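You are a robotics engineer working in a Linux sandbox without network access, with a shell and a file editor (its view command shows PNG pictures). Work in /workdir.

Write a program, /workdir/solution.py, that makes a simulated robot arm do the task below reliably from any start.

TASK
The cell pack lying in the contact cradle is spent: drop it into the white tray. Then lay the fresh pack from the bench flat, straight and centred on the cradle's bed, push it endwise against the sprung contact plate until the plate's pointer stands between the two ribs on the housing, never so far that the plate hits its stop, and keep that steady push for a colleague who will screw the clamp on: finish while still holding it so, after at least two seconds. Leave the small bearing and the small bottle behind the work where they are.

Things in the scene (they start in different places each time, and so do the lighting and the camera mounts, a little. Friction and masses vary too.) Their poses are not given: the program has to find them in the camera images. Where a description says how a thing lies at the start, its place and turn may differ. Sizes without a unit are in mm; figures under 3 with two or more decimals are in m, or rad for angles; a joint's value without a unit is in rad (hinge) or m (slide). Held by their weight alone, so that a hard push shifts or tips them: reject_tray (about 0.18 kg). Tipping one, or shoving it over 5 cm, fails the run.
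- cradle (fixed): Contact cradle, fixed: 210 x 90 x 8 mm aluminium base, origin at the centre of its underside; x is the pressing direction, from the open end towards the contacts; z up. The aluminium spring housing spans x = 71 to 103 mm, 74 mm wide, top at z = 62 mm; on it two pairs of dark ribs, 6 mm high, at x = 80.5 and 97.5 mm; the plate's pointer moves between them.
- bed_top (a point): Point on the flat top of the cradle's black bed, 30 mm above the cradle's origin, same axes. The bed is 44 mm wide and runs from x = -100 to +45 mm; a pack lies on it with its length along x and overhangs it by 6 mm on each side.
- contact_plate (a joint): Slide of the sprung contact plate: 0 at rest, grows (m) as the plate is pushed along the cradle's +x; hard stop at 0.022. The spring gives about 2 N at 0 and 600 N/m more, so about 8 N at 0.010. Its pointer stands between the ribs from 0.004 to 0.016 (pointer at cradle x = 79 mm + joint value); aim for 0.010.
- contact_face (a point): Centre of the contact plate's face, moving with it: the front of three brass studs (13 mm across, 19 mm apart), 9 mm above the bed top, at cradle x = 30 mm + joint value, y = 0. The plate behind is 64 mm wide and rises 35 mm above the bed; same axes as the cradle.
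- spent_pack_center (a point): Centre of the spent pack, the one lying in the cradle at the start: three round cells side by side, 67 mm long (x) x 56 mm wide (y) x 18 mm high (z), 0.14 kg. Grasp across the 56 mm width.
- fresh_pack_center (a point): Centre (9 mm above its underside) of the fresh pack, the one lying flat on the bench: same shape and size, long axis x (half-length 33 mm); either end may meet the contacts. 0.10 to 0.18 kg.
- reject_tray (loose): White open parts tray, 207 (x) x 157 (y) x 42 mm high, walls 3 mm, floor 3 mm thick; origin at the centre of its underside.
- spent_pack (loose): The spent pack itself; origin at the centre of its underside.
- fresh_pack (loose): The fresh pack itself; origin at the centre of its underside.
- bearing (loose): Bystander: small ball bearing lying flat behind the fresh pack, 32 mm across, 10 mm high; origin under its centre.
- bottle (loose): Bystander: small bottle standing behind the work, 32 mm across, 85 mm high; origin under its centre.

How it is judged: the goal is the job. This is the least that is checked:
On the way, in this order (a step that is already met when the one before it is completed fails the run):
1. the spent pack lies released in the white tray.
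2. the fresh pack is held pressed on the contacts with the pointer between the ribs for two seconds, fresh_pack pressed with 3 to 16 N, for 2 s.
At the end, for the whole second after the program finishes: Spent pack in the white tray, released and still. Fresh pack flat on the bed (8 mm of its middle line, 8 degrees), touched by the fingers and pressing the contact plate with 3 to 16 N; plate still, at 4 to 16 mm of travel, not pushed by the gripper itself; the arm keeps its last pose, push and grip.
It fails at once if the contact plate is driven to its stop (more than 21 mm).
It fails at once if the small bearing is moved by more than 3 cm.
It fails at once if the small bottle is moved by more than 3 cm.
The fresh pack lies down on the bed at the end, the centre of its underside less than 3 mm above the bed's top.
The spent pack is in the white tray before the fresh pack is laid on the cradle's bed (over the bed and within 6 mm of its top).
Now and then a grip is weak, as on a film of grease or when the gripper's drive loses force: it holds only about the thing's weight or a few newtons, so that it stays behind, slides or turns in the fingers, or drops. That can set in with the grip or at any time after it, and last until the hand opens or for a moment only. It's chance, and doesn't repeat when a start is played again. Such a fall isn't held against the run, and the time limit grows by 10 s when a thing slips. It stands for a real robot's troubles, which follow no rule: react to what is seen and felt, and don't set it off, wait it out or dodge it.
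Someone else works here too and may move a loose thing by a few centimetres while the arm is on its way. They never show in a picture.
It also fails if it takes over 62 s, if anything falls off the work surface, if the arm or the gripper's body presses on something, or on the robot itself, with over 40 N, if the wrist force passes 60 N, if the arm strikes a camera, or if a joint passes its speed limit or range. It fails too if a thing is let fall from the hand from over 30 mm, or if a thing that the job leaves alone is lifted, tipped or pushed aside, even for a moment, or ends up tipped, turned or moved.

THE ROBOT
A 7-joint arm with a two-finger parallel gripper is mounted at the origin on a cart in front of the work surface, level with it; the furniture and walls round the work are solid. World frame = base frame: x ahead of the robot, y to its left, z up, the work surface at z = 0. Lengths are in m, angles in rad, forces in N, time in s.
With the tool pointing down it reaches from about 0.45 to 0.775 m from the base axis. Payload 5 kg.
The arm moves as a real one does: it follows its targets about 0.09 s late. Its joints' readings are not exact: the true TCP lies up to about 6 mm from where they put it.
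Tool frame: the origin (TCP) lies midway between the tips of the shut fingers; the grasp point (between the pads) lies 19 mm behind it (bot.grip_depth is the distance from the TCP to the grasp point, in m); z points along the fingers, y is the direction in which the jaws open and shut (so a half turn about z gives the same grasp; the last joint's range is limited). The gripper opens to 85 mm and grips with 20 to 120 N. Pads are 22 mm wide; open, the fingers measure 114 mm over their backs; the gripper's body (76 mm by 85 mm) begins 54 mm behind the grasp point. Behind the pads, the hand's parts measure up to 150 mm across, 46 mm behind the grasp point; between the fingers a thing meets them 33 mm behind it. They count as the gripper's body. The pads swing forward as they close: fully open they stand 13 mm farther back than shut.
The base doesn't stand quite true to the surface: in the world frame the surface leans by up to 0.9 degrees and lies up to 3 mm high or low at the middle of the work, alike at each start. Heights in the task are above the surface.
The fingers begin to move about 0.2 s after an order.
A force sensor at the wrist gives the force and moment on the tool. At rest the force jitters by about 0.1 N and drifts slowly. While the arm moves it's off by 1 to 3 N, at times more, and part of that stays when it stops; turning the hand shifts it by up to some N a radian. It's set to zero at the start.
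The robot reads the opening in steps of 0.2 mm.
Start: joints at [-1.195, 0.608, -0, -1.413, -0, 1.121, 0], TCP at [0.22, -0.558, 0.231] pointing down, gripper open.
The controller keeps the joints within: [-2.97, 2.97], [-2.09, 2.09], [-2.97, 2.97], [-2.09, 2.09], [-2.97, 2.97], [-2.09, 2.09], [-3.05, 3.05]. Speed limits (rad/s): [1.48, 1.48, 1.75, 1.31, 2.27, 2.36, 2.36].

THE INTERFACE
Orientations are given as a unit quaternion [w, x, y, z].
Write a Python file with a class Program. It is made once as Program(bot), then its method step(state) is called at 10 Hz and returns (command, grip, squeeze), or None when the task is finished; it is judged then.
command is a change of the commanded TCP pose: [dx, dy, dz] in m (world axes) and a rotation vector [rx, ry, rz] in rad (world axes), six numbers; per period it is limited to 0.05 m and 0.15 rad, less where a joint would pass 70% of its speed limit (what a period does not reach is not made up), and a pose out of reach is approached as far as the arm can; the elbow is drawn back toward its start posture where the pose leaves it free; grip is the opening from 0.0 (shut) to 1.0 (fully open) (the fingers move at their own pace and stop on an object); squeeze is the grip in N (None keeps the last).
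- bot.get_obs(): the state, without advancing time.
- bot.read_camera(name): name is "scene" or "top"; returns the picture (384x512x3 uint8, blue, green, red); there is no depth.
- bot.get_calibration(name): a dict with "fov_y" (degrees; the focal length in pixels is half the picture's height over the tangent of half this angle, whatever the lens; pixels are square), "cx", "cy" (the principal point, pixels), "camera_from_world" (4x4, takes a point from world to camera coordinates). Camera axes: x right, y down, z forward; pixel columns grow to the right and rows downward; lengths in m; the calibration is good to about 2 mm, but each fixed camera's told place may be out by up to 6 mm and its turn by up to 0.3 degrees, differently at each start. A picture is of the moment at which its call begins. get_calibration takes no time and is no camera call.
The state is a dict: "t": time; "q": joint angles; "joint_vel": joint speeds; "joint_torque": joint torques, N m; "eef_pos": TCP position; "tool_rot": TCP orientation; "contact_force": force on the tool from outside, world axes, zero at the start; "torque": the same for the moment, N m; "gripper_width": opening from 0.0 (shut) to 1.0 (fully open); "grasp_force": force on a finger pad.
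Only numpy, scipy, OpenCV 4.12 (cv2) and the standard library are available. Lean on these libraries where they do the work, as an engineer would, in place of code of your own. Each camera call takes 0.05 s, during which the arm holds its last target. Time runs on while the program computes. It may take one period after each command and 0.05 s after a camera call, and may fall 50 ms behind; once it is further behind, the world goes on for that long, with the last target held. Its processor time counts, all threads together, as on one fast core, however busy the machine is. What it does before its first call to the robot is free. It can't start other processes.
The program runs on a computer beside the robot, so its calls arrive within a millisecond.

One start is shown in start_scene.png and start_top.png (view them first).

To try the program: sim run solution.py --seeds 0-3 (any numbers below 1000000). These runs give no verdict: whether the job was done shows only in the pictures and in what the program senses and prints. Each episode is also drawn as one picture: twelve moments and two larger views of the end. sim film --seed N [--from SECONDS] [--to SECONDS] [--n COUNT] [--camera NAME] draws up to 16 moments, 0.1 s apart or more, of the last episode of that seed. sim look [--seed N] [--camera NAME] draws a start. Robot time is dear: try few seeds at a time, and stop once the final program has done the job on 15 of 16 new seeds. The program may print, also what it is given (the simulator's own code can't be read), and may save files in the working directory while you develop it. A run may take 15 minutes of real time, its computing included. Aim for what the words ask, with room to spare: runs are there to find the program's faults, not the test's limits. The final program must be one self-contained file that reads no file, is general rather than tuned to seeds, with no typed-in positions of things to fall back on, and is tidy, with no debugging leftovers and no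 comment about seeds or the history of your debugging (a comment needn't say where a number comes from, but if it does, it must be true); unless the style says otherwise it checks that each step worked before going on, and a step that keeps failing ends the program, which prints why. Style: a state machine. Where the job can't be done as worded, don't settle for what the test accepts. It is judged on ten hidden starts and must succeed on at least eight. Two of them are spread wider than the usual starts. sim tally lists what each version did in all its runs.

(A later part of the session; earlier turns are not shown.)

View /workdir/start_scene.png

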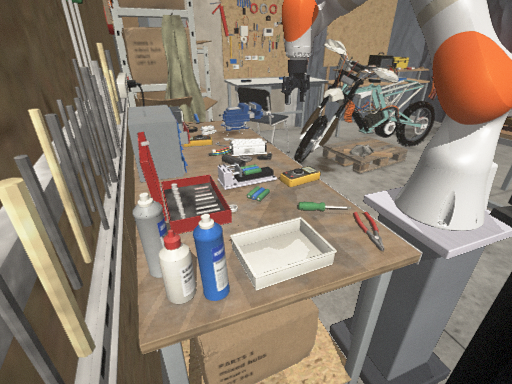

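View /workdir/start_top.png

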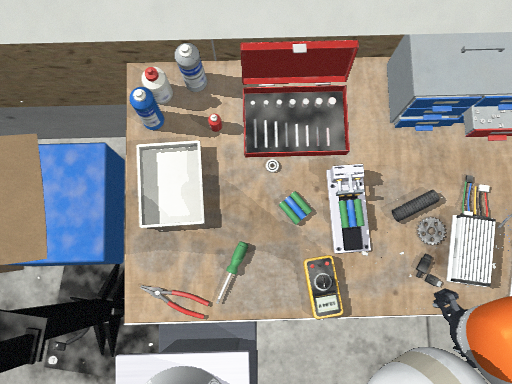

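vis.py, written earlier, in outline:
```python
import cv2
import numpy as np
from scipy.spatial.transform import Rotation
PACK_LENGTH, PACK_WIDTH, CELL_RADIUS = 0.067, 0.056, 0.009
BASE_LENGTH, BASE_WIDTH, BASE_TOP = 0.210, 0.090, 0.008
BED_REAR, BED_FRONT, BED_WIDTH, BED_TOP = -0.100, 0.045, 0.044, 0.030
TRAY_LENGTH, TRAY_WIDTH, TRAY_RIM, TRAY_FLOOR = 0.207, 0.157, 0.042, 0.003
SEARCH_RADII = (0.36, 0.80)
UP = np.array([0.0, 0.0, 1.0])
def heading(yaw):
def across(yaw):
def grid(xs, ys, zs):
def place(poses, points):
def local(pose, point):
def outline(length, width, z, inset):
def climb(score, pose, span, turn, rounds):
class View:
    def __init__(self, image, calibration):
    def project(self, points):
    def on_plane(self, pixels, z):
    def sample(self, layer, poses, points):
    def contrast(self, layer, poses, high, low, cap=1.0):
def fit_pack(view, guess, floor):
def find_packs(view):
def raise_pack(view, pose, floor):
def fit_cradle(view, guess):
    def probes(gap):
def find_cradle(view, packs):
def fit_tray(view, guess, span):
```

```bash
cd /workdir; cat vis.py > exp1.py; cat >> exp1.py <<'E'

import pickle,glob
def tool(yaw, lean=0.0):
    return Rotation.from_euler('ZYX',[yaw,lean,np.pi])
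class Program:
    def __init__(s,bot):
        s.bot=bot; s.g=s.run(); s.grip=1.0; s.sq=20; s.log=[]; s.tag=''; s.p=None
    def step(s,st):
        s.st=st
        if s.p is None:
            s.p=st['eef_pos'].copy(); s.R=Rotation.from_quat(st['tool_rot'],scalar_first=True)
        s.log.append(dict(st,tag=s.tag,cmd=s.p.copy(),grip=s.grip))
        try: p,R=next(s.g)
        except StopIteration:
            pickle.dump((s.log,s.cr),open('/workdir/data/log_%02d.pkl'%len(glob.glob('/workdir/data/log_*')),'wb')); return None
        c=np.r_[p-s.p,(R*s.R.inv()).as_rotvec()]; s.p=p.copy(); s.R=R
        return c,s.grip,s.sq
    def wait(s,n):
        for _ in range(n): yield s.p,s.R
    def move(s,p,R,v=0.22):
        p0,R0=s.p.copy(),s.R; rv=(R*R0.inv()).as_rotvec()
        n=max(3,int(np.ceil(10*max(np.linalg.norm(p-p0)/v,np.linalg.norm(rv)/0.7))))
        for i in range(1,n+1):
            u=i/n; u=u*u*(3-2*u)
            yield p0+(p-p0)*u,Rotation.from_rotvec(rv*u)*R0
    def run(s):
        v=View(s.bot.read_camera('top'),s.bot.get_calibration('top'))
        pk=find_packs(v); cr=find_cradle(v,pk)[0][0]; s.cr=cr
        sp=raise_pack(v,min(pk,key=lambda p:np.linalg.norm(local(cr,p))),BED_TOP)
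        at=lambda x,y,z: place(cr,[x,y,z])[0,0]
        R=tool(cr[2],0.2); s.grip=0.0; s.tag='go'
        yield from s.move(at(-0.088,0,0.12),R)
        yield from s.move(at(-0.088,0,0.048),R)
        s.tag='rest'; yield from s.wait(6)
        f0=s.st['contact_force'].copy(); s.tag='down'
        for i in range(40):
            if s.st['contact_force'][2]-f0[2]>3: break
            yield s.p-UP*0.001,R
        s.tag='touch'; yield from s.wait(5); z=s.st['eef_pos'][2]
        s.tag='up'; yield from s.move(s.p+UP*0.006,R)
        s.grip=0.9; yield from s.wait(10)
        s.tag='lower'; yield from s.move(at(-0.088,0,z-0.016),R); yield from s.wait(4)
        f0=s.st['contact_force'].copy(); s.tag='close'
        while s.grip>0.4 and abs((s.st['contact_force']-f0)@across(cr[2]))<2:
            s.grip-=0.03; yield s.p,R
        s.tag='closed'; yield from s.wait(6)
        s.tag='centre'; s.grip=0.3
        for i in range(14):
            f=(s.st['contact_force']-f0)@across(cr[2])
            yield s.p+across(cr[2])*np.clip(f*0.00005,-0.001,0.001),R
        y=local(cr,s.st['eef_pos'])[1]; print('y',y,'z',z)
        s.tag='open'; s.grip=0.9; yield from s.wait(7)
        zb=z-0.0022; R=tool(cr[2]); x=local(cr,sp)[0]
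        s.tag='to pack'
        yield from s.move(at(-0.088,y,zb+0.03),s.R); yield from s.move(at(x,y,zb+0.03),R);  yield from s.move(at(x,y,zb-0.004),R)
        s.tag='grip'; s.grip=0; s.sq=40; yield from s.wait(9)
        s.tag='lift'; yield from s.move(at(-0.028,y,zb+0.02),R); yield from s.wait(5)
        s.tag='lay'; yield from s.move(at(-0.028,y,zb),R); yield from s.wait(3)
        f0=s.st['contact_force'].copy()
        for i in range(40):
            if s.st['contact_force'][2]-f0[2]>2: break
            yield s.p-UP*0.0005,R
        yield from s.wait(4)
        s.tag='ease'; yield s.p+UP*0.0015,R
        yield from s.wait(4)
        f0=s.st['contact_force'].copy(); s.tag='push'
        for i in range(50):
            if (s.st['contact_force']-f0)@heading(cr[2])<-7.5: break
            yield s.p+heading(cr[2])*0.001,R
        s.tag='hold'; yield from s.wait(15)
E
cat > pl.py <<'E'
import pickle,sys,numpy as np
from vis import *
log,cr=pickle.load(open(sys.argv[1],'rb'))
for e in log:
    p=np.r_[local(cr,e['eef_pos']),e['eef_pos'][2]]*1e3;c=np.r_[local(cr,e['cmd']),e['cmd'][2]]*1e3
    f=e['contact_force'];f=[f@heading(cr[2]),f@across(cr[2]),f[2]]
    print('%5.2f %-7s p %6.1f %6.1f %6.1f  e %5.1f %5.1f %5.1f  f %5.1f %5.1f %5.1f  g %4.1f w %4.1f gf %4.1f my %5.2f q4 %.2f'%(e['t'],e['tag'],*p,*(c-p),*f,e['grip']*85,e['gripper_width']*85,e['grasp_force'],e['torque']@across(cr[2]),e['q'][3]))
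E
sim run exp1.py --seeds 0; python3 pl.py data/log_00.pkl
```

```text
seed 0: ran (24.06 s, 0.11 s of it while the program computed)
  peaks (forces smoothed over 0.04 s; joint_speed as a share of its limit): {'wrist_N': 38.78, 'joint_speed': 0.42}
  printed:
    y -0.0008071371999189771 z 0.028518136947131383
seed 0 drawn, picture: /workdir/pics/film_25_0.png
1 run
 0.00         p -293.7 -543.3  231.3  e   0.0   0.0   0.0  f   0.0   0.0   0.0  g 85.0 w 85.1 gf  0.0 my -0.00 q4 -1.41
 0.26 go      p -293.4 -542.6  231.2  e   0.5   1.5  -0.3  f  -0.3  -0.0  -0.1  g  0.0 w 85.1 gf  0.0 my  0.01 q4 -1.42
 0.36 go      p -292.3 -539.3  230.5  e   1.8   4.5  -0.9  f  -0.6  -0.2   0.4  g  0.0 w 85.1 gf  0.0 my  0.00 q4 -1.42
 0.46 go      p -289.5 -532.2  229.0  e   2.9   7.5  -1.5  f  -0.6  -0.8   0.1  g  0.0 w 72.8 gf  0.0 my  0.04 q4 -1.45
 0.56 go      p -285.4 -521.3  226.8  e   3.8  10.2  -2.1  f  -0.9   0.2  -0.6  g  0.0 w 58.8 gf  0.0 my  0.01 q4 -1.48
 0.66 go      p -279.9 -507.0  223.8  e   4.7  12.7  -2.6  f  -0.8  -0.0   0.2  g  0.0 w 43.7 gf  0.0 my  0.01 q4 -1.51
 0.76 go      p -273.2 -489.6  220.3  e   5.5  14.9  -3.0  f  -2.0  -1.2   0.7  g  0.0 w 28.2 gf  0.0 my  0.01 q4 -1.56
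 0.86 go      p -265.6 -469.5  216.2  e   6.2  16.8  -3.4  f  -0.0  -1.8  -0.1  g  0.0 w 12.2 gf  0.0 my -0.02 q4 -1.61
 0.96 go      p -257.0 -447.0  211.6  e   6.7  18.5  -3.8  f  -1.2  -0.7  -0.2  g  0.0 w  0.2 gf  0.0 my -0.03 q4 -1.66
 1.06 go      p -247.6 -422.4  206.5  e   7.2  19.9  -4.1  f  -0.6   0.4   0.0  g  0.0 w  0.0 gf  0.0 my -0.01 q4 -1.72
 1.16 go      p -237.5 -396.0  201.1  e   7.6  21.1  -4.3  f  -0.1  -0.2   0.1  g  0.0 w  0.0 gf  0.0 my -0.07 q4 -1.77
 1.26 go      p -227.0 -368.3  195.4  e   7.9  22.0  -4.5  f  -0.7  -0.0  -0.0  g  0.0 w  0.0 gf  0.0 my -0.06 q4 -1.82
 1.36 go      p -216.0 -339.4  189.5  e   8.0  22.7  -4.6  f  -0.4   1.6  -1.0  g  0.0 w  0.0 gf  0.0 my -0.07 q4 -1.87
 1.46 go      p -204.7 -309.8  183.4  e   8.2  23.1  -4.7  f  -0.4  -0.4  -0.8  g  0.0 w  0.0 gf  0.0 my -0.09 q4 -1.92
 1.56 go      p -193.4 -279.8  177.3  e   8.2  23.2  -4.7  f  -1.3   0.5   0.1  g  0.0 w  0.0 gf  0.0 my -0.08 q4 -1.96
 1.66 go      p -182.0 -249.7  171.1  e   8.2  23.1  -4.7  f  -0.2   0.0   0.6  g  0.0 w  0.0 gf  0.0 my -0.09 q4 -1.99
 1.76 go      p -170.7 -219.9  165.0  e   8.1  22.8  -4.6  f  -0.7   0.4  -0.9  g  0.0 w  0.0 gf  0.0 my -0.13 q4 -2.02
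 1.86 go      p -159.6 -190.6  159.0  e   7.9  22.2  -4.5  f   0.1  -1.0  -0.3  g  0.0 w  0.0 gf  0.0 my -0.12 q4 -2.04
 1.96 go      p -148.9 -162.2  153.2  e   7.6  21.4  -4.3  f   0.1  -1.0  -0.2  g  0.0 w  0.0 gf  0.0 my -0.13 q4 -2.05
 2.06 go      p -138.7 -135.1  147.6  e   7.2  20.3  -4.1  f  -0.6   0.1   0.0  g  0.0 w  0.0 gf  0.0 my -0.15 q4 -2.05
 2.16 go      p -129.1 -109.5  142.4  e   6.7  18.9  -3.9  f  -1.3   0.3  -0.5  g  0.0 w  0.0 gf  0.0 my -0.16 q4 -2.05
 2.26 go      p -120.2  -85.8  137.6  e   6.2  17.3  -3.5  f  -0.4   0.5   0.6  g  0.0 w  0.0 gf  0.0 my -0.16 q4 -2.05
 2.36 go      p -112.1  -64.4  133.2  e   5.5  15.4  -3.1  f  -1.3   0.6  -0.4  g  0.0 w  0.0 gf  0.0 my -0.15 q4 -2.04
 2.46 go      p -105.0  -45.5  129.3  e   4.8  13.2  -2.7  f  -0.8   0.2  -0.5  g  0.0 w  0.0 gf  0.0 my -0.17 q4 -2.03
 2.56 go      p  -99.0  -29.4  126.0  e   3.9  10.8  -2.2  f  -0.8   0.2   0.4  g  0.0 w  0.0 gf  0.0 my -0.18 q4 -2.01
 2.66 go      p  -94.2  -16.6  123.4  e   3.0   8.1  -1.7  f  -0.9   0.3  -0.1  g  0.0 w  0.0 gf  0.0 my -0.18 q4 -2.00
 2.76 go      p  -90.8   -7.3  121.5  e   1.9   5.2  -1.1  f  -0.3   0.9  -0.6  g  0.0 w  0.0 gf  0.0 my -0.20 q4 -1.99
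 2.86 go      p  -88.8   -2.0  120.4  e   0.8   2.0  -0.4  f  -1.1   0.2   0.1  g  0.0 w  0.0 gf  0.0 my -0.20 q4 -1.99
 2.96 go      p  -87.9   -0.2  116.4  e  -0.1   0.2  -7.6  f  -0.9   0.2   1.7  g  0.0 w  0.0 gf  0.0 my -0.19 q4 -1.99
 3.06 go      p  -87.5   -0.0  101.8  e  -0.5   0.0 -17.8  f  -0.4  -0.3   2.6  g  0.0 w  0.0 gf  0.0 my -0.19 q4 -1.99
 3.16 go      p  -87.6   -0.1   78.3  e  -0.4   0.1 -19.0  f  -1.3  -0.3  -0.4  g  0.0 w  0.0 gf  0.0 my -0.20 q4 -1.99
 3.26 go      p  -88.1   -0.0   57.9  e   0.1   0.0  -9.9  f  -0.8   0.1  -1.4  g  0.0 w  0.0 gf  0.0 my -0.21 q4 -1.99
 3.36 rest    p  -88.3    0.0   49.1  e   0.3  -0.0  -1.1  f  -1.6  -0.7  -1.8  g  0.0 w  0.0 gf  0.0 my -0.19 q4 -1.99
 3.46 rest    p  -88.1    0.1   48.0  e   0.1  -0.1  -0.0  f  -1.4  -0.0   0.3  g  0.0 w  0.0 gf  0.0 my -0.17 q4 -1.99
 3.56 rest    p  -88.0    0.0   48.0  e   0.0  -0.0   0.0  f  -1.5  -0.2   0.4  g  0.0 w  0.0 gf  0.0 my -0.17 q4 -1.99
 3.66 rest    p  -88.0   -0.0   48.0  e   0.0   0.0   0.0  f  -1.4  -0.3   0.0  g  0.0 w  0.0 gf  0.0 my -0.18 q4 -1.99
 3.76 rest    p  -88.0    0.0   48.0  e   0.0  -0.0   0.0  f  -1.5  -0.2  -0.0  g  0.0 w  0.0 gf  0.0 my -0.19 q4 -1.99
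 3.86 rest    p  -88.0    0.0   48.0  e   0.0  -0.0   0.0  f  -1.5  -0.2   0.2  g  0.0 w  0.0 gf  0.0 my -0.19 q4 -1.99
 3.96 down    p  -88.0   -0.0   47.7  e  -0.0   0.0  -0.7  f  -1.4  -0.2   0.3  g  0.0 w  0.0 gf  0.0 my -0.17 q4 -1.99
 4.06 down    p  -88.0   -0.0   46.8  e  -0.0   0.0  -0.8  f  -1.3   0.1   0.4  g  0.0 w  0.0 gf  0.0 my -0.19 q4 -1.99
 4.16 down    p  -88.0   -0.0   45.8  e   0.0   0.0  -0.8  f  -1.1  -0.6   0.1  g  0.0 w  0.0 gf  0.0 my -0.18 q4 -1.99
 4.26 down    p  -88.0   -0.0   44.8  e   0.0   0.0  -0.8  f  -0.6  -0.5   0.1  g  0.0 w  0.0 gf  0.0 my -0.19 q4 -1.99
 4.36 down    p  -88.0   -0.0   43.8  e   0.0   0.0  -0.8  f  -1.1  -0.2  -0.4  g  0.0 w  0.0 gf  0.0 my -0.18 q4 -1.99
 4.46 down    p  -88.0    0.0   42.8  e   0.0  -0.0  -0.8  f  -0.9  -0.3  -0.1  g  0.0 w  0.0 gf  0.0 my -0.17 q4 -1.99
 4.56 down    p  -88.0    0.0   41.8  e   0.0  -0.0  -0.8  f  -0.8  -0.0   0.0  g  0.0 w  0.0 gf  0.0 my -0.18 q4 -1.99
 4.66 down    p  -88.0    0.0   40.8  e   0.0  -0.0  -0.8  f  -1.2  -0.5   0.2  g  0.0 w  0.0 gf  0.0 my -0.18 q4 -1.99
 4.76 down    p  -88.0   -0.0   39.8  e  -0.0   0.0  -0.8  f  -1.2  -0.4  -0.2  g  0.0 w  0.0 gf  0.0 my -0.17 q4 -1.99
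 4.86 down    p  -88.0    0.0   38.8  e   0.0  -0.0  -0.8  f  -1.2  -0.5  -0.1  g  0.0 w  0.0 gf  0.0 my -0.18 q4 -1.99
 4.96 down    p  -88.0   -0.0   37.8  e   0.0   0.0  -0.8  f  -1.2  -0.1  -0.2  g  0.0 w  0.0 gf  0.0 my -0.17 q4 -1.99
 5.06 down    p  -88.0    0.0   36.8  e   0.0  -0.0  -0.8  f  -1.1  -0.4  -0.2  g  0.0 w  0.0 gf  0.0 my -0.19 q4 -1.99
 5.16 down    p  -88.0    0.0   35.8  e   0.0  -0.0  -0.8  f  -1.8  -0.6  -0.2  g  0.0 w  0.0 gf  0.0 my -0.18 q4 -1.99
 5.26 down    p  -88.0    0.0   34.8  e   0.0  -0.0  -0.8  f  -1.2  -0.7   0.4  g  0.0 w  0.0 gf  0.0 my -0.17 q4 -1.99
 5.36 down    p  -88.0    0.0   33.8  e   0.0  -0.0  -0.8  f  -1.2  -0.1   0.5  g  0.0 w  0.0 gf  0.0 my -0.17 q4 -1.99
 5.46 down    p  -88.0   -0.0   32.8  e  -0.0   0.0  -0.8  f  -1.4  -0.7   0.2  g  0.0 w  0.0 gf  0.0 my -0.19 q4 -1.99
 5.56 down    p  -88.0    0.0   31.8  e  -0.0  -0.0  -0.8  f  -0.9  -0.4   0.3  g  0.0 w  0.0 gf  0.0 my -0.18 q4 -1.99
 5.66 down    p  -88.0   -0.0   30.8  e   0.0   0.0  -0.8  f  -0.8  -0.3   0.1  g  0.0 w  0.0 gf  0.0 my -0.19 q4 -1.99
 5.76 down    p  -88.0   -0.0   29.8  e   0.0   0.0  -0.8  f  -0.9  -0.4   0.0  g  0.0 w  0.0 gf  0.0 my -0.19 q4 -1.99
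 5.86 down    p  -88.0   -0.0   28.8  e  -0.0   0.0  -0.8  f  -1.6   0.2  16.3  g  0.0 w -0.0 gf  8.1 my  0.52 q4 -1.99
 5.96 touch   p  -88.0   -0.0   28.5  e  -0.0   0.0  -0.5  f  -3.7   0.6  36.9  g  0.0 w -0.0 gf 18.6 my  1.74 q4 -1.99
 6.06 touch   p  -87.9    0.0   28.5  e  -0.1  -0.0  -0.5  f  -3.9   0.9  37.8  g  0.0 w -0.0 gf 18.8 my  1.83 q4 -1.99
 6.16 touch   p  -88.0    0.0   28.5  e  -0.0  -0.0  -0.5  f  -4.2   1.6  37.9  g  0.0 w -0.0 gf 19.0 my  1.89 q4 -1.99
 6.26 touch   p  -88.0    0.0   28.5  e  -0.0  -0.0  -0.5  f  -4.2   1.4  38.0  g  0.0 w -0.0 gf 19.1 my  1.90 q4 -1.99
 6.36 touch   p  -88.0    0.0   28.5  e  -0.0  -0.0  -0.5  f  -4.2   1.2  37.8  g  0.0 w -0.0 gf 19.0 my  1.91 q4 -1.99
 6.46 up      p  -88.0    0.0   28.9  e  -0.0  -0.0   0.7  f  -2.9   0.5  14.4  g  0.0 w -0.0 gf  7.4 my  0.75 q4 -1.99
 6.56 up      p  -88.0   -0.0   30.4  e   0.0   0.0   2.1  f  -1.6  -0.8  -0.5  g  0.0 w  0.0 gf  0.0 my -0.19 q4 -1.99
 6.66 up      p  -88.0   -0.0   32.7  e  -0.0   0.0   1.3  f  -0.8   0.0   0.3  g  0.0 w  0.0 gf  0.0 my -0.18 q4 -1.99
 6.76 up      p  -88.0   -0.0   33.9  e  -0.0   0.0   0.1  f  -1.2  -0.0   0.3  g 76.5 w  0.0 gf  0.0 my -0.17 q4 -1.99
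 6.86 up      p  -88.0    0.0   34.0  e  -0.0  -0.0   0.0  f  -1.6   0.0  -0.3  g 76.5 w  0.0 gf  0.0 my -0.18 q4 -1.99
 6.96 up      p  -88.0    0.0   34.0  e  -0.0  -0.0  -0.0  f  -1.3   0.1  -0.3  g 76.5 w 13.3 gf  0.0 my -0.17 q4 -1.99
 7.06 up      p  -88.0    0.0   34.0  e  -0.0  -0.0  -0.0  f  -1.2   0.0  -0.3  g 76.5 w 28.2 gf  0.0 my -0.16 q4 -1.99
 7.16 up      p  -88.0   -0.0   34.0  e   0.0   0.0   0.0  f  -1.2   0.1  -0.1  g 76.5 w 43.1 gf  0.0 my -0.17 q4 -1.99
 7.26 up      p  -88.0    0.0   34.0  e   0.0  -0.0   0.0  f  -1.4  -0.0  -0.2  g 76.5 w 57.7 gf  0.0 my -0.17 q4 -1.99
 7.36 up      p  -88.0    0.0   34.0  e  -0.0  -0.0   0.0  f  -1.1  -0.1  -0.4  g 76.5 w 72.0 gf  0.0 my -0.19 q4 -1.99
 7.46 up      p  -88.0    0.0   34.0  e  -0.0  -0.0   0.0  f  -1.4   0.1  -0.1  g 76.5 w 76.5 gf  0.0 my -0.16 q4 -1.99
 7.56 up      p  -88.0    0.0   34.0  e   0.0  -0.0   0.0  f  -1.1  -0.2  -0.3  g 76.5 w 76.5 gf  0.0 my -0.16 q4 -1.99
 7.66 up      p  -88.0   -0.0   34.0  e  -0.0   0.0   0.0  f  -1.1   0.2  -0.3  g 76.5 w 76.5 gf  0.0 my -0.18 q4 -1.99
 7.76 lower   p  -87.9   -0.0   32.2  e  -0.1   0.0  -3.8  f  -1.0   0.2   0.8  g 76.5 w 76.5 gf  0.0 my -0.17 q4 -1.99
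 7.86 lower   p  -87.9   -0.0   25.6  e  -0.1   0.0  -7.5  f  -0.5  -0.4   1.4  g 76.5 w 76.5 gf  0.0 my -0.17 q4 -1.99
 7.96 lower   p  -88.0    0.0   17.2  e   0.0  -0.0  -4.7  f  -1.5  -0.3  -0.5  g 76.5 w 76.5 gf  0.0 my -0.17 q4 -1.99
 8.06 lower   p  -88.1    0.0   13.0  e   0.1  -0.0  -0.5  f  -0.8  -0.0  -0.9  g 76.5 w 76.5 gf  0.0 my -0.19 q4 -1.99
 8.16 lower   p  -88.1    0.0   12.5  e   0.1  -0.0  -0.0  f  -0.9  -0.1   0.1  g 76.5 w 76.5 gf  0.0 my -0.19 q4 -1.99
 8.26 lower   p  -88.0    0.0   12.5  e   0.0  -0.0   0.0  f  -0.6  -0.1   0.2  g 76.5 w 76.5 gf  0.0 my -0.19 q4 -1.99
 8.36 lower   p  -88.0    0.0   12.5  e   0.0  -0.0  -0.0  f  -1.0  -0.4   0.3  g 76.5 w 76.5 gf  0.0 my -0.18 q4 -1.99
 8.46 close   p  -88.0   -0.0   12.5  e   0.0   0.0   0.0  f  -0.9  -0.0   0.3  g 74.0 w 76.5 gf  0.0 my -0.18 q4 -1.99
 8.56 close   p  -88.0   -0.0   12.5  e   0.0   0.0   0.0  f  -0.8  -0.0   0.5  g 71.4 w 76.5 gf  0.0 my -0.18 q4 -1.99
 8.66 close   p  -88.0    0.0   12.5  e   0.0  -0.0   0.0  f  -1.1  -0.1   0.1  g 68.8 w 73.9 gf  0.0 my -0.19 q4 -1.99
 8.76 close   p  -88.0    0.0   12.5  e   0.0  -0.0   0.0  f  -0.9  -0.0   0.3  g 66.3 w 71.4 gf  0.0 my -0.17 q4 -1.99
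 8.86 close   p  -88.0   -0.0   12.5  e   0.0   0.0   0.0  f  -0.9  -0.3   0.1  g 63.7 w 68.8 gf  0.0 my -0.20 q4 -1.99
 8.96 close   p  -88.0    0.0   12.5  e   0.0  -0.0   0.0  f  -0.7  -0.2   0.4  g 61.2 w 66.3 gf  0.0 my -0.19 q4 -1.99
 9.06 close   p  -88.0    0.0   12.5  e   0.0  -0.0   0.0  f  -1.0  -0.0   0.2  g 58.6 w 63.7 gf  0.0 my -0.18 q4 -1.99
 9.16 close   p  -88.0    0.0   12.5  e  -0.0  -0.0   0.0  f  -0.9  -0.1   0.3  g 56.1 w 61.2 gf  0.0 my -0.18 q4 -1.99
 9.26 close   p  -88.0    0.0   12.5  e   0.0  -0.0   0.0  f  -1.2  -0.2   0.3  g 53.5 w 58.6 gf  0.0 my -0.17 q4 -1.99
 9.36 close   p  -88.0    0.0   12.5  e   0.0  -0.0   0.0  f  -1.1  -0.0   0.2  g 51.0 w 56.1 gf  0.0 my -0.16 q4 -1.99
 9.46 close   p  -88.0    0.0   12.5  e   0.0  -0.0   0.0  f  -0.9  -0.1   0.3  g 48.4 w 53.5 gf  0.0 my -0.19 q4 -1.99
 9.56 close   p  -88.0    0.0   12.5  e   0.0  -0.0   0.0  f  -0.8   0.0   0.4  g 45.9 w 51.0 gf  0.0 my -0.20 q4 -1.99
 9.66 close   p  -88.0    0.0   12.5  e   0.0  -0.0   0.0  f  -1.0  -0.4   0.3  g 43.3 w 48.4 gf  0.0 my -0.18 q4 -1.99
 9.76 close   p  -88.0    0.0   12.5  e   0.0  -0.0   0.0  f  -1.1  -0.4   0.4  g 40.8 w 45.9 gf  0.0 my -0.19 q4 -1.99
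 9.86 close   p  -87.9   -0.7   12.7  e  -0.1   0.7  -0.2  f  -1.5 -12.4  14.6  g 38.2 w 43.7 gf 12.3 my  0.39 q4 -1.99
 9.96 closed  p  -87.9   -0.7   12.8  e  -0.1   0.7  -0.3  f  -1.1 -12.4  17.5  g 38.2 w 43.5 gf 19.4 my  0.53 q4 -1.99
10.06 closed  p  -87.9   -0.7   12.8  e  -0.1   0.7  -0.3  f  -0.8 -12.1  17.5  g 38.2 w 43.5 gf 19.4 my  0.52 q4 -1.99
10.16 closed  p  -87.9   -0.7   12.8  e  -0.1   0.7  -0.3  f  -1.1 -12.2  17.5  g 38.2 w 43.5 gf 19.4 my  0.53 q4 -1.99
10.26 closed  p  -87.9   -0.7   12.8  e  -0.1   0.7  -0.3  f  -1.4 -12.2  17.5  g 38.2 w 43.5 gf 19.4 my  0.51 q4 -1.99
10.36 closed  p  -87.9   -0.7   12.8  e  -0.1   0.7  -0.3  f  -1.2 -12.5  17.4  g 38.2 w 43.5 gf 19.4 my  0.51 q4 -1.99
10.46 closed  p  -87.9   -0.7   12.8  e  -0.1   0.7  -0.3  f  -1.2 -12.4  17.7  g 38.2 w 43.5 gf 19.4 my  0.53 q4 -1.99
10.56 centre  p  -87.9   -0.8   12.8  e  -0.1   0.2  -0.3  f  -1.6  -8.1  17.7  g 25.5 w 43.5 gf 19.4 my  0.55 q4 -1.99
10.66 centre  p  -87.9   -0.9   12.8  e  -0.1  -0.1  -0.2  f  -1.2  -1.4  18.0  g 25.5 w 43.5 gf 19.7 my  0.62 q4 -1.98
10.76 centre  p  -87.9   -1.0   12.8  e  -0.1  -0.1  -0.2  f  -1.4   1.7  17.7  g 25.5 w 43.5 gf 19.8 my  0.52 q4 -1.98
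10.86 centre  p  -87.9   -0.9   12.8  e  -0.1   0.0  -0.2  f  -1.2   1.5  17.9  g 25.5 w 43.5 gf 19.8 my  0.52 q4 -1.98
10.96 centre  p  -87.9   -0.9   12.8  e  -0.1   0.1  -0.2  f  -1.3   0.1  17.4  g 25.5 w 43.5 gf 19.8 my  0.53 q4 -1.98
11.06 centre  p  -87.9   -0.9   12.8  e  -0.1   0.1  -0.2  f  -1.4  -0.6  17.8  g 25.5 w 43.5 gf 19.8 my  0.59 q4 -1.98
11.16 centre  p  -87.9   -0.8   12.8  e  -0.1   0.0  -0.2  f  -1.8   0.4  18.4  g 25.5 w 43.5 gf 19.8 my  0.61 q4 -1.98
11.26 centre  p  -87.9   -0.9   12.8  e  -0.1   0.1  -0.2  f  -1.7  -1.0  18.1  g 25.5 w 43.5 gf 19.8 my  0.62 q4 -1.98
11.36 centre  p  -87.9   -0.9   12.8  e  -0.1   0.1  -0.2  f  -1.4  -0.5  17.3  g 25.5 w 43.5 gf 19.7 my  0.52 q4 -1.98
11.46 centre  p  -87.9   -0.9   12.8  e  -0.1   0.1  -0.2  f  -1.0  -0.4  17.6  g 25.5 w 43.5 gf 19.7 my  0.53 q4 -1.98
11.56 centre  p  -87.9   -0.9   12.8  e  -0.1   0.1  -0.2  f  -1.4  -0.2  17.6  g 25.5 w 43.5 gf 19.7 my  0.51 q4 -1.98
11.66 centre  p  -87.9   -0.9   12.8  e  -0.1   0.1  -0.2  f  -1.4  -0.3  17.5  g 25.5 w 43.5 gf 19.7 my  0.53 q4 -1.98
11.76 centre  p  -87.9   -0.8   12.8  e  -0.1   0.0  -0.2  f  -1.7   0.1  18.0  g 25.5 w 43.5 gf 19.8 my  0.63 q4 -1.98
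11.86 centre  p  -87.9   -0.8   12.8  e  -0.1   0.0  -0.2  f  -1.5   0.9  18.5  g 25.5 w 43.5 gf 19.8 my  0.64 q4 -1.98
11.96 open    p  -87.9   -0.8   12.8  e  -0.1   0.0  -0.2  f  -1.5   0.3  18.1  g 76.5 w 43.5 gf 19.8 my  0.63 q4 -1.98
12.06 open    p  -87.9   -0.8   12.8  e  -0.1   0.0  -0.2  f  -1.4   0.2  18.1  g 76.5 w 43.5 gf 19.7 my  0.60 q4 -1.98
12.16 open    p  -88.0   -0.8   12.5  e  -0.0   0.0  -0.0  f  -1.0  -0.1   0.3  g 76.5 w 56.5 gf  0.0 my -0.19 q4 -1.99
12.26 open    p  -88.0   -0.8   12.5  e  -0.0  -0.0  -0.0  f  -0.7  -0.3   0.4  g 76.5 w 70.8 gf  0.0 my -0.20 q4 -1.99
12.36 open    p  -88.0   -0.8   12.5  e  -0.0   0.0  -0.0  f  -0.8  -0.5   0.0  g 76.5 w 76.5 gf  0.0 my -0.18 q4 -1.99
12.46 open    p  -88.0   -0.8   12.5  e   0.0  -0.0   0.0  f  -1.1  -0.2   0.2  g 76.5 w 76.5 gf  0.0 my -0.19 q4 -1.99
12.56 open    p  -88.0   -0.8   12.5  e   0.0  -0.0   0.0  f  -1.0  -0.4   0.3  g 76.5 w 76.5 gf  0.0 my -0.18 q4 -1.99
12.66 to pack p  -88.2   -0.8   16.2  e   0.2  -0.0   7.7  f  -0.8  -0.4  -1.1  g 76.5 w 76.5 gf  0.0 my -0.21 q4 -1.99
12.76 to pack p  -88.2   -0.8   29.7  e   0.2  -0.0  15.3  f  -1.3  -0.2  -1.1  g 76.5 w 76.5 gf  0.0 my -0.20 q4 -1.99
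12.86 to pack p  -87.8   -0.8   46.8  e  -0.2   0.0   9.6  f  -1.4  -0.5   0.8  g 76.5 w 76.5 gf  0.0 my -0.17 q4 -1.99
12.96 to pack p  -83.7   -0.9   55.2  e   8.0   0.1   1.1  f  -1.8  -0.7   2.1  g 76.5 w 76.5 gf  0.0 my -0.11 q4 -1.99
13.06 to pack p  -67.8   -0.9   56.1  e  19.3   0.0   0.3  f  -2.2  -0.1   0.4  g 76.5 w 76.5 gf  0.0 my -0.07 q4 -1.98
13.16 to pack p  -42.0   -0.8   56.1  e  20.7  -0.0   0.3  f  -0.8  -0.3   0.6  g 76.5 w 76.5 gf  0.0 my -0.04 q4 -1.96
13.26 to pack p  -19.9   -0.8   56.2  e  10.9   0.0   0.1  f  -0.1   0.0   0.0  g 76.5 w 76.5 gf  0.0 my -0.05 q4 -1.95
13.36 to pack p  -10.1   -0.8   53.5  e   1.1   0.0  -6.0  f   0.3  -0.2   1.1  g 76.5 w 76.5 gf  0.0 my -0.04 q4 -1.94
13.46 to pack p   -8.8   -0.8   43.1  e  -0.2   0.0 -11.9  f  -1.0   0.1   1.7  g 76.5 w 76.5 gf  0.0 my  0.03 q4 -1.94
13.56 to pack p   -9.0   -0.8   29.7  e   0.0  -0.0  -7.4  f  -1.5  -0.4  -1.0  g 76.5 w 76.5 gf  0.0 my  0.03 q4 -1.93
13.66 grip    p   -9.2   -0.8   23.1  e   0.2  -0.0  -0.8  f  -1.1  -0.6  -1.4  g  0.0 w 76.5 gf  0.0 my  0.04 q4 -1.93
13.76 grip    p   -9.1   -0.8   22.3  e   0.1  -0.0  -0.0  f  -0.9  -0.3  -0.3  g  0.0 w 76.5 gf  0.0 my  0.02 q4 -1.93
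13.86 grip    p   -9.0   -0.8   22.3  e   0.0  -0.0   0.0  f  -1.1  -0.5  -0.2  g  0.0 w 63.9 gf  0.0 my  0.02 q4 -1.93
13.96 grip    p   -9.0   -0.8   22.5  e  -0.0   0.0  -0.2  f  -6.9   0.2  22.8  g  0.0 w 53.9 gf 37.6 my  1.11 q4 -1.93
14.06 grip    p   -9.0   -0.8   22.6  e  -0.0  -0.0  -0.3  f  -5.5   0.3  19.2  g  0.0 w 53.9 gf 38.0 my  0.93 q4 -1.93
14.16 grip    p   -9.0   -0.8   22.6  e  -0.0  -0.0  -0.3  f  -5.4   0.4  19.3  g  0.0 w 53.9 gf 38.0 my  0.93 q4 -1.93
14.26 grip    p   -9.0   -0.8   22.6  e  -0.0  -0.0  -0.3  f  -5.6   0.3  19.1  g  0.0 w 53.9 gf 38.0 my  0.91 q4 -1.93
14.36 grip    p   -9.0   -0.8   22.6  e  -0.0  -0.0  -0.3  f  -5.6   0.5  19.0  g  0.0 w 53.9 gf 38.0 my  0.93 q4 -1.93
14.46 grip    p   -9.0   -0.8   22.6  e  -0.0  -0.0  -0.3  f  -5.4   0.3  19.1  g  0.0 w 53.9 gf 38.0 my  0.90 q4 -1.93
14.56 lift    p  -10.6   -0.8   24.4  e  -3.3  -0.0   4.2  f  -0.5  -0.6  -2.6  g  0.0 w 53.7 gf 42.1 my  0.02 q4 -1.94
14.66 lift    p  -16.5   -0.7   31.7  e  -6.5  -0.1   8.4  f  -0.9  -0.1  -2.5  g  0.0 w 53.7 gf 42.1 my -0.01 q4 -1.96
14.76 lift    p  -23.9   -0.8   41.1  e  -4.1   0.0   5.2  f  -1.5  -0.4  -0.9  g  0.0 w 53.7 gf 42.1 my  0.07 q4 -1.98
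14.86 lift    p  -27.5   -0.8   45.8  e  -0.5  -0.0   0.6  f  -2.0  -0.6  -0.7  g  0.0 w 53.7 gf 42.1 my  0.07 q4 -1.99
14.96 lift    p  -27.9   -0.8   46.3  e  -0.1   0.0   0.0  f  -1.1  -0.2  -1.5  g  0.0 w 53.7 gf 42.1 my  0.03 q4 -1.99
15.06 lift    p  -28.0   -0.8   46.3  e   0.0  -0.0   0.0  f  -0.9   0.1  -1.7  g  0.0 w 53.7 gf 42.1 my  0.04 q4 -1.99
15.16 lift    p  -28.0   -0.8   46.3  e   0.0  -0.0   0.0  f  -1.1  -0.3  -1.7  g  0.0 w 53.7 gf 42.1 my  0.03 q4 -1.99
15.26 lift    p  -28.0   -0.8   46.3  e   0.0   0.0   0.0  f  -1.2  -0.4  -1.5  g  0.0 w 53.7 gf 42.1 my  0.02 q4 -1.99
15.36 lay     p  -27.9   -0.8   44.6  e  -0.1   0.0  -3.5  f  -0.9  -0.6  -1.0  g  0.0 w 53.7 gf 42.1 my  0.03 q4 -1.99
15.46 lay     p  -27.9   -0.8   38.5  e  -0.1   0.0  -7.0  f  -0.7   0.2  -0.2  g  0.0 w 53.7 gf 42.1 my  0.03 q4 -1.99
15.56 lay     p  -28.0   -0.8   30.7  e   0.0  -0.0  -4.4  f  -1.1  -1.0  -1.9  g  0.0 w 53.7 gf 42.1 my  0.00 q4 -1.99
15.66 lay     p  -28.2   -0.8   26.8  e   0.2  -0.0  -0.4  f  -0.4  -0.3  -2.7  g  0.0 w 53.7 gf 42.1 my  0.02 q4 -1.99
15.76 lay     p  -28.1   -0.8   26.3  e   0.1  -0.0   0.0  f  -0.3  -0.0  -1.3  g  0.0 w 53.7 gf 42.1 my  0.01 q4 -1.99
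15.86 lay     p  -28.0   -0.8   26.3  e   0.0  -0.0   0.0  f  -0.8  -0.0  -1.6  g  0.0 w 53.7 gf 42.1 my  0.00 q4 -1.99
15.96 lay     p  -28.0   -0.8   26.1  e   0.0  -0.0  -0.3  f  -0.8   0.1  -1.4  g  0.0 w 53.7 gf 42.1 my  0.01 q4 -1.99
16.06 lay     p  -28.0   -0.8   25.7  e   0.0   0.0  -0.4  f  -0.6  -0.1  -1.5  g  0.0 w 53.7 gf 42.1 my  0.01 q4 -1.99
16.16 lay     p  -28.0   -0.8   25.2  e   0.0  -0.0  -0.4  f  -0.9   0.1  -1.6  g  0.0 w 53.7 gf 42.1 my  0.03 q4 -1.99
16.26 lay     p  -28.0   -0.8   24.7  e   0.0  -0.0  -0.4  f  -0.9  -0.0  -1.3  g  0.0 w 53.7 gf 42.1 my  0.04 q4 -1.99
16.36 lay     p  -28.0   -0.8   24.2  e   0.0  -0.0  -0.4  f  -1.1  -0.2  -1.2  g  0.0 w 53.7 gf 42.1 my  0.04 q4 -1.99
16.46 lay     p  -28.0   -0.8   23.7  e   0.0  -0.0  -0.4  f  -1.0  -0.4  -1.3  g  0.0 w 53.7 gf 42.1 my  0.04 q4 -1.99
16.56 lay     p  -28.0   -0.8   23.2  e   0.0  -0.0  -0.4  f  -1.1  -0.3  -1.5  g  0.0 w 53.7 gf 42.1 my  0.01 q4 -1.99
16.66 lay     p  -28.0   -0.8   22.7  e   0.0  -0.0  -0.4  f  -1.1  -0.1  -1.3  g  0.0 w 53.7 gf 42.1 my  0.05 q4 -1.99
16.76 lay     p  -28.0   -0.8   22.4  e  -0.0   0.0  -0.6  f  -6.6   0.4  26.6  g  0.0 w 53.7 gf 44.5 my  1.17 q4 -1.99
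16.86 lay     p  -28.0   -0.8   22.3  e  -0.0   0.0  -0.5  f  -9.1   0.4  37.7  g  0.0 w 53.7 gf 45.4 my  1.69 q4 -1.99
16.96 lay     p  -28.0   -0.8   22.3  e  -0.0  -0.0  -0.5  f  -9.3   1.1  37.7  g  0.0 w 53.7 gf 45.5 my  1.69 q4 -1.99
17.06 lay     p  -28.0   -0.8   22.3  e  -0.0  -0.0  -0.5  f  -9.2   1.6  37.8  g  0.0 w 53.7 gf 45.5 my  1.70 q4 -1.99
17.16 lay     p  -28.0   -0.8   22.3  e  -0.0  -0.0  -0.5  f  -9.3   1.4  37.8  g  0.0 w 53.7 gf 45.5 my  1.72 q4 -1.99
17.26 ease    p  -28.0   -0.8   22.6  e   0.0  -0.0   0.7  f  -2.9   0.3   3.3  g  0.0 w 53.7 gf 42.5 my  0.38 q4 -1.99
17.36 ease    p  -28.0   -0.8   23.2  e  -0.0   0.0   0.1  f  -1.3  -0.6  -1.5  g  0.0 w 53.7 gf 42.2 my  0.02 q4 -1.99
17.46 ease    p  -28.0   -0.8   23.3  e   0.0   0.0   0.0  f  -1.1  -0.4  -1.7  g  0.0 w 53.7 gf 42.2 my  0.04 q4 -1.99
17.56 ease    p  -28.0   -0.8   23.3  e   0.0  -0.0   0.0  f  -1.3  -0.7  -1.7  g  0.0 w 53.7 gf 42.2 my  0.03 q4 -1.99
17.66 ease    p  -28.0   -0.8   23.3  e   0.0  -0.0   0.0  f  -1.2  -0.5  -1.7  g  0.0 w 53.7 gf 42.2 my  0.03 q4 -1.99
17.76 push    p  -27.7   -0.8   23.3  e   0.7  -0.0   0.0  f  -1.5  -0.3  -1.7  g  0.0 w 53.7 gf 42.2 my  0.06 q4 -1.99
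17.86 push    p  -26.8   -0.8   23.3  e   0.8   0.0   0.0  f  -1.0   0.1  -1.9  g  0.0 w 53.7 gf 42.2 my  0.02 q4 -1.99
17.96 push    p  -25.8   -0.8   23.3  e   0.8  -0.0   0.0  f  -1.0  -0.2  -1.4  g  0.0 w 53.7 gf 42.2 my  0.03 q4 -1.98
18.06 push    p  -24.8   -0.8   23.3  e   0.8  -0.0   0.0  f  -0.9  -0.3  -1.5  g  0.0 w 53.7 gf 42.2 my  0.02 q4 -1.98
18.16 push    p  -23.8   -0.8   23.3  e   0.8  -0.0   0.0  f  -1.0  -0.3  -1.5  g  0.0 w 53.7 gf 42.2 my  0.04 q4 -1.98
18.26 push    p  -22.8   -0.8   23.3  e   0.8   0.0   0.0  f  -1.3  -0.5  -1.4  g  0.0 w 53.7 gf 42.2 my  0.04 q4 -1.97
18.36 push    p  -21.8   -0.8   23.3  e   0.8  -0.0   0.0  f  -1.2  -0.5  -1.3  g  0.0 w 53.7 gf 42.2 my  0.05 q4 -1.97
18.46 push    p  -20.8   -0.8   23.3  e   0.8  -0.0   0.0  f  -1.2  -0.5  -1.3  g  0.0 w 53.7 gf 42.2 my  0.01 q4 -1.97
18.56 push    p  -19.8   -0.8   23.3  e   0.8   0.0   0.0  f  -1.6  -0.4  -1.0  g  0.0 w 53.7 gf 42.2 my  0.03 q4 -1.96
18.66 push    p  -18.8   -0.8   23.3  e   0.8  -0.0   0.0  f  -1.0  -0.2  -1.9  g  0.0 w 53.7 gf 42.2 my  0.01 q4 -1.96
18.76 push    p  -17.8   -0.8   23.3  e   0.8   0.0   0.0  f  -1.4  -0.1  -1.5  g  0.0 w 53.7 gf 42.2 my  0.04 q4 -1.96
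18.86 push    p  -16.8   -0.8   23.3  e   0.8  -0.0   0.0  f  -1.1   0.0  -1.5  g  0.0 w 53.7 gf 42.2 my  0.03 q4 -1.96
18.96 push    p  -15.8   -0.8   23.3  e   0.8  -0.0   0.0  f  -0.9  -0.6  -1.4  g  0.0 w 53.7 gf 42.2 my  0.02 q4 -1.95
19.06 push    p  -14.8   -0.8   23.3  e   0.8   0.0   0.0  f  -1.1  -0.7  -1.4  g  0.0 w 53.7 gf 42.2 my  0.01 q4 -1.95
19.16 push    p  -13.8   -0.8   23.3  e   0.8  -0.0   0.0  f  -1.3  -0.3  -1.4  g  0.0 w 53.7 gf 42.2 my  0.04 q4 -1.95
19.26 push    p  -12.8   -0.8   23.3  e   0.8  -0.0   0.0  f  -1.3   0.0  -1.6  g  0.0 w 53.7 gf 42.2 my  0.03 q4 -1.94
19.36 push    p  -11.8   -0.8   23.3  e   0.8   0.0   0.0  f  -1.8  -0.5  -2.4  g  0.0 w 53.7 gf 42.2 my  0.04 q4 -1.94
19.46 push    p  -10.8   -0.8   23.3  e   0.8   0.0   0.0  f  -1.3  -0.1  -1.4  g  0.0 w 53.7 gf 42.2 my  0.03 q4 -1.94
19.56 push    p   -9.8   -0.8   23.3  e   0.8  -0.0   0.0  f  -0.7  -0.2  -1.2  g  0.0 w 53.7 gf 42.2 my  0.01 q4 -1.94
19.66 push    p   -8.8   -0.8   23.3  e   0.8  -0.0   0.0  f  -1.2   0.5  -1.2  g  0.0 w 53.7 gf 42.2 my  0.02 q4 -1.93
19.76 push    p   -7.8   -0.8   23.3  e   0.8  -0.0   0.0  f  -1.1  -0.1  -1.5  g  0.0 w 53.7 gf 42.2 my  0.01 q4 -1.93
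19.86 push    p   -6.8   -0.8   23.3  e   0.8   0.0   0.0  f  -1.2  -0.3  -1.4  g  0.0 w 53.7 gf 42.2 my  0.02 q4 -1.93
19.96 push    p   -5.8   -0.8   23.3  e   0.8  -0.0   0.0  f  -1.2  -0.2  -1.1  g  0.0 w 53.7 gf 42.2 my  0.03 q4 -1.92
20.06 push    p   -4.8   -0.8   23.3  e   0.8  -0.0   0.0  f  -0.9  -0.2  -1.4  g  0.0 w 53.7 gf 42.2 my  0.03 q4 -1.92
20.16 push    p   -3.8   -0.8   23.3  e   0.8  -0.0   0.0  f  -0.9  -0.2  -1.4  g  0.0 w 53.7 gf 42.2 my  0.03 q4 -1.92
20.26 push    p   -3.0   -0.8   23.2  e   1.0  -0.0   0.1  f  -3.4  -0.0  -0.9  g  0.0 w 53.7 gf 42.2 my  0.51 q4 -1.91
20.36 push    p   -2.1   -0.8   23.2  e   1.1  -0.0   0.1  f  -4.3  -0.2  -0.8  g  0.0 w 53.7 gf 42.2 my  0.60 q4 -1.91
20.46 push    p   -1.1   -0.8   23.2  e   1.1  -0.0   0.1  f  -4.4  -0.3  -0.7  g  0.0 w 53.7 gf 42.2 my  0.71 q4 -1.91
20.56 push    p   -0.2   -0.8   23.2  e   1.2  -0.0   0.1  f  -4.8  -0.3  -0.3  g  0.0 w 53.7 gf 42.2 my  0.78 q4 -1.91
20.66 push    p    0.8   -0.8   23.2  e   1.2  -0.0   0.1  f  -5.4  -0.2  -0.6  g  0.0 w 53.7 gf 42.2 my  0.90 q4 -1.90
20.76 push    p    1.7   -0.8   23.2  e   1.3  -0.0   0.1  f  -6.0  -0.2   0.1  g  0.0 w 53.7 gf 42.2 my  1.04 q4 -1.90
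20.86 push    p    2.6   -0.8   23.2  e   1.4  -0.0   0.1  f  -6.7  -0.4   0.7  g  0.0 w 53.7 gf 42.2 my  1.15 q4 -1.90
20.96 push    p    3.6   -0.8   23.2  e   1.4  -0.0   0.2  f  -7.2  -0.2   0.6  g  0.0 w 53.7 gf 42.2 my  1.27 q4 -1.89
21.06 push    p    4.5   -0.8   23.2  e   1.5  -0.0   0.2  f  -8.1  -0.4   0.7  g  0.0 w 53.7 gf 42.2 my  1.36 q4 -1.89
21.16 push    p    5.5   -0.8   23.1  e   1.5   0.0   0.2  f  -8.5  -0.4   0.8  g  0.0 w 53.7 gf 42.2 my  1.49 q4 -1.89
21.26 push    p    6.4   -0.8   23.1  e   1.6   0.0   0.2  f  -8.9  -0.3   1.3  g  0.0 w 53.7 gf 42.2 my  1.61 q4 -1.89
21.36 hold    p    7.0   -0.8   23.1  e   1.0   0.0   0.2  f  -9.5   0.0   2.0  g  0.0 w 53.7 gf 42.2 my  1.72 q4 -1.88
21.46 hold    p    7.1   -0.8   23.1  e   0.9   0.0   0.2  f  -9.7   0.3   1.9  g  0.0 w 53.7 gf 42.2 my  1.70 q4 -1.88
21.56 hold    p    7.1   -0.8   23.1  e   0.9   0.0   0.2  f  -9.7   0.1   2.3  g  0.0 w 53.7 gf 42.2 my  1.71 q4 -1.88
21.66 hold    p    7.1   -0.8   23.1  e   0.9   0.0   0.2  f  -9.8   0.1   2.0  g  0.0 w 53.7 gf 42.2 my  1.72 q4 -1.88
21.76 hold    p    7.1   -0.8   23.1  e   0.9  -0.0   0.2  f  -9.8   0.2   2.1  g  0.0 w 53.7 gf 42.2 my  1.71 q4 -1.88
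21.86 hold    p    7.1   -0.8   23.1  e   0.9  -0.0   0.2  f  -9.7  -0.1   1.9  g  0.0 w 53.7 gf 42.2 my  1.71 q4 -1.88
21.96 hold    p    7.1   -0.8   23.1  e   0.9  -0.0   0.2  f  -9.3   0.3   1.9  g  0.0 w 53.7 gf 42.2 my  1.68 q4 -1.88
22.06 hold    p    7.1   -0.8   23.1  e   0.9  -0.0   0.2  f  -9.5   0.3   1.9  g  0.0 w 53.7 gf 42.2 my  1.69 q4 -1.88
22.16 hold    p    7.1   -0.8   23.1  e   0.9  -0.0   0.2  f  -9.6   0.3   1.9  g  0.0 w 53.7 gf 42.2 my  1.66 q4 -1.88
22.26 hold    p    7.1   -0.8   23.1  e   0.9  -0.0   0.2  f  -9.4   0.2   1.8  g  0.0 w 53.7 gf 42.2 my  1.67 q4 -1.88
22.36 hold    p    7.1   -0.8   23.1  e   0.9  -0.0   0.2  f  -9.6   0.4   2.1  g  0.0 w 53.7 gf 42.2 my  1.66 q4 -1.88
22.46 hold    p    7.1   -0.8   23.1  e   0.9  -0.0   0.2  f  -9.4   0.4   1.7  g  0.0 w 53.7 gf 42.2 my  1.67 q4 -1.88
22.56 hold    p    7.1   -0.8   23.1  e   0.9  -0.0   0.2  f  -9.4   0.0   1.8  g  0.0 w 53.7 gf 42.2 my  1.66 q4 -1.88
22.66 hold    p    7.1   -0.8   23.1  e   0.9  -0.0   0.2  f  -9.5   0.2   1.9  g  0.0 w 53.7 gf 42.2 my  1.66 q4 -1.88
22.76 hold    p    7.1   -0.8   23.1  e   0.9  -0.0   0.2  f  -9.8   0.4   1.9  g  0.0 w 53.7 gf 42.2 my  1.66 q4 -1.88
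```

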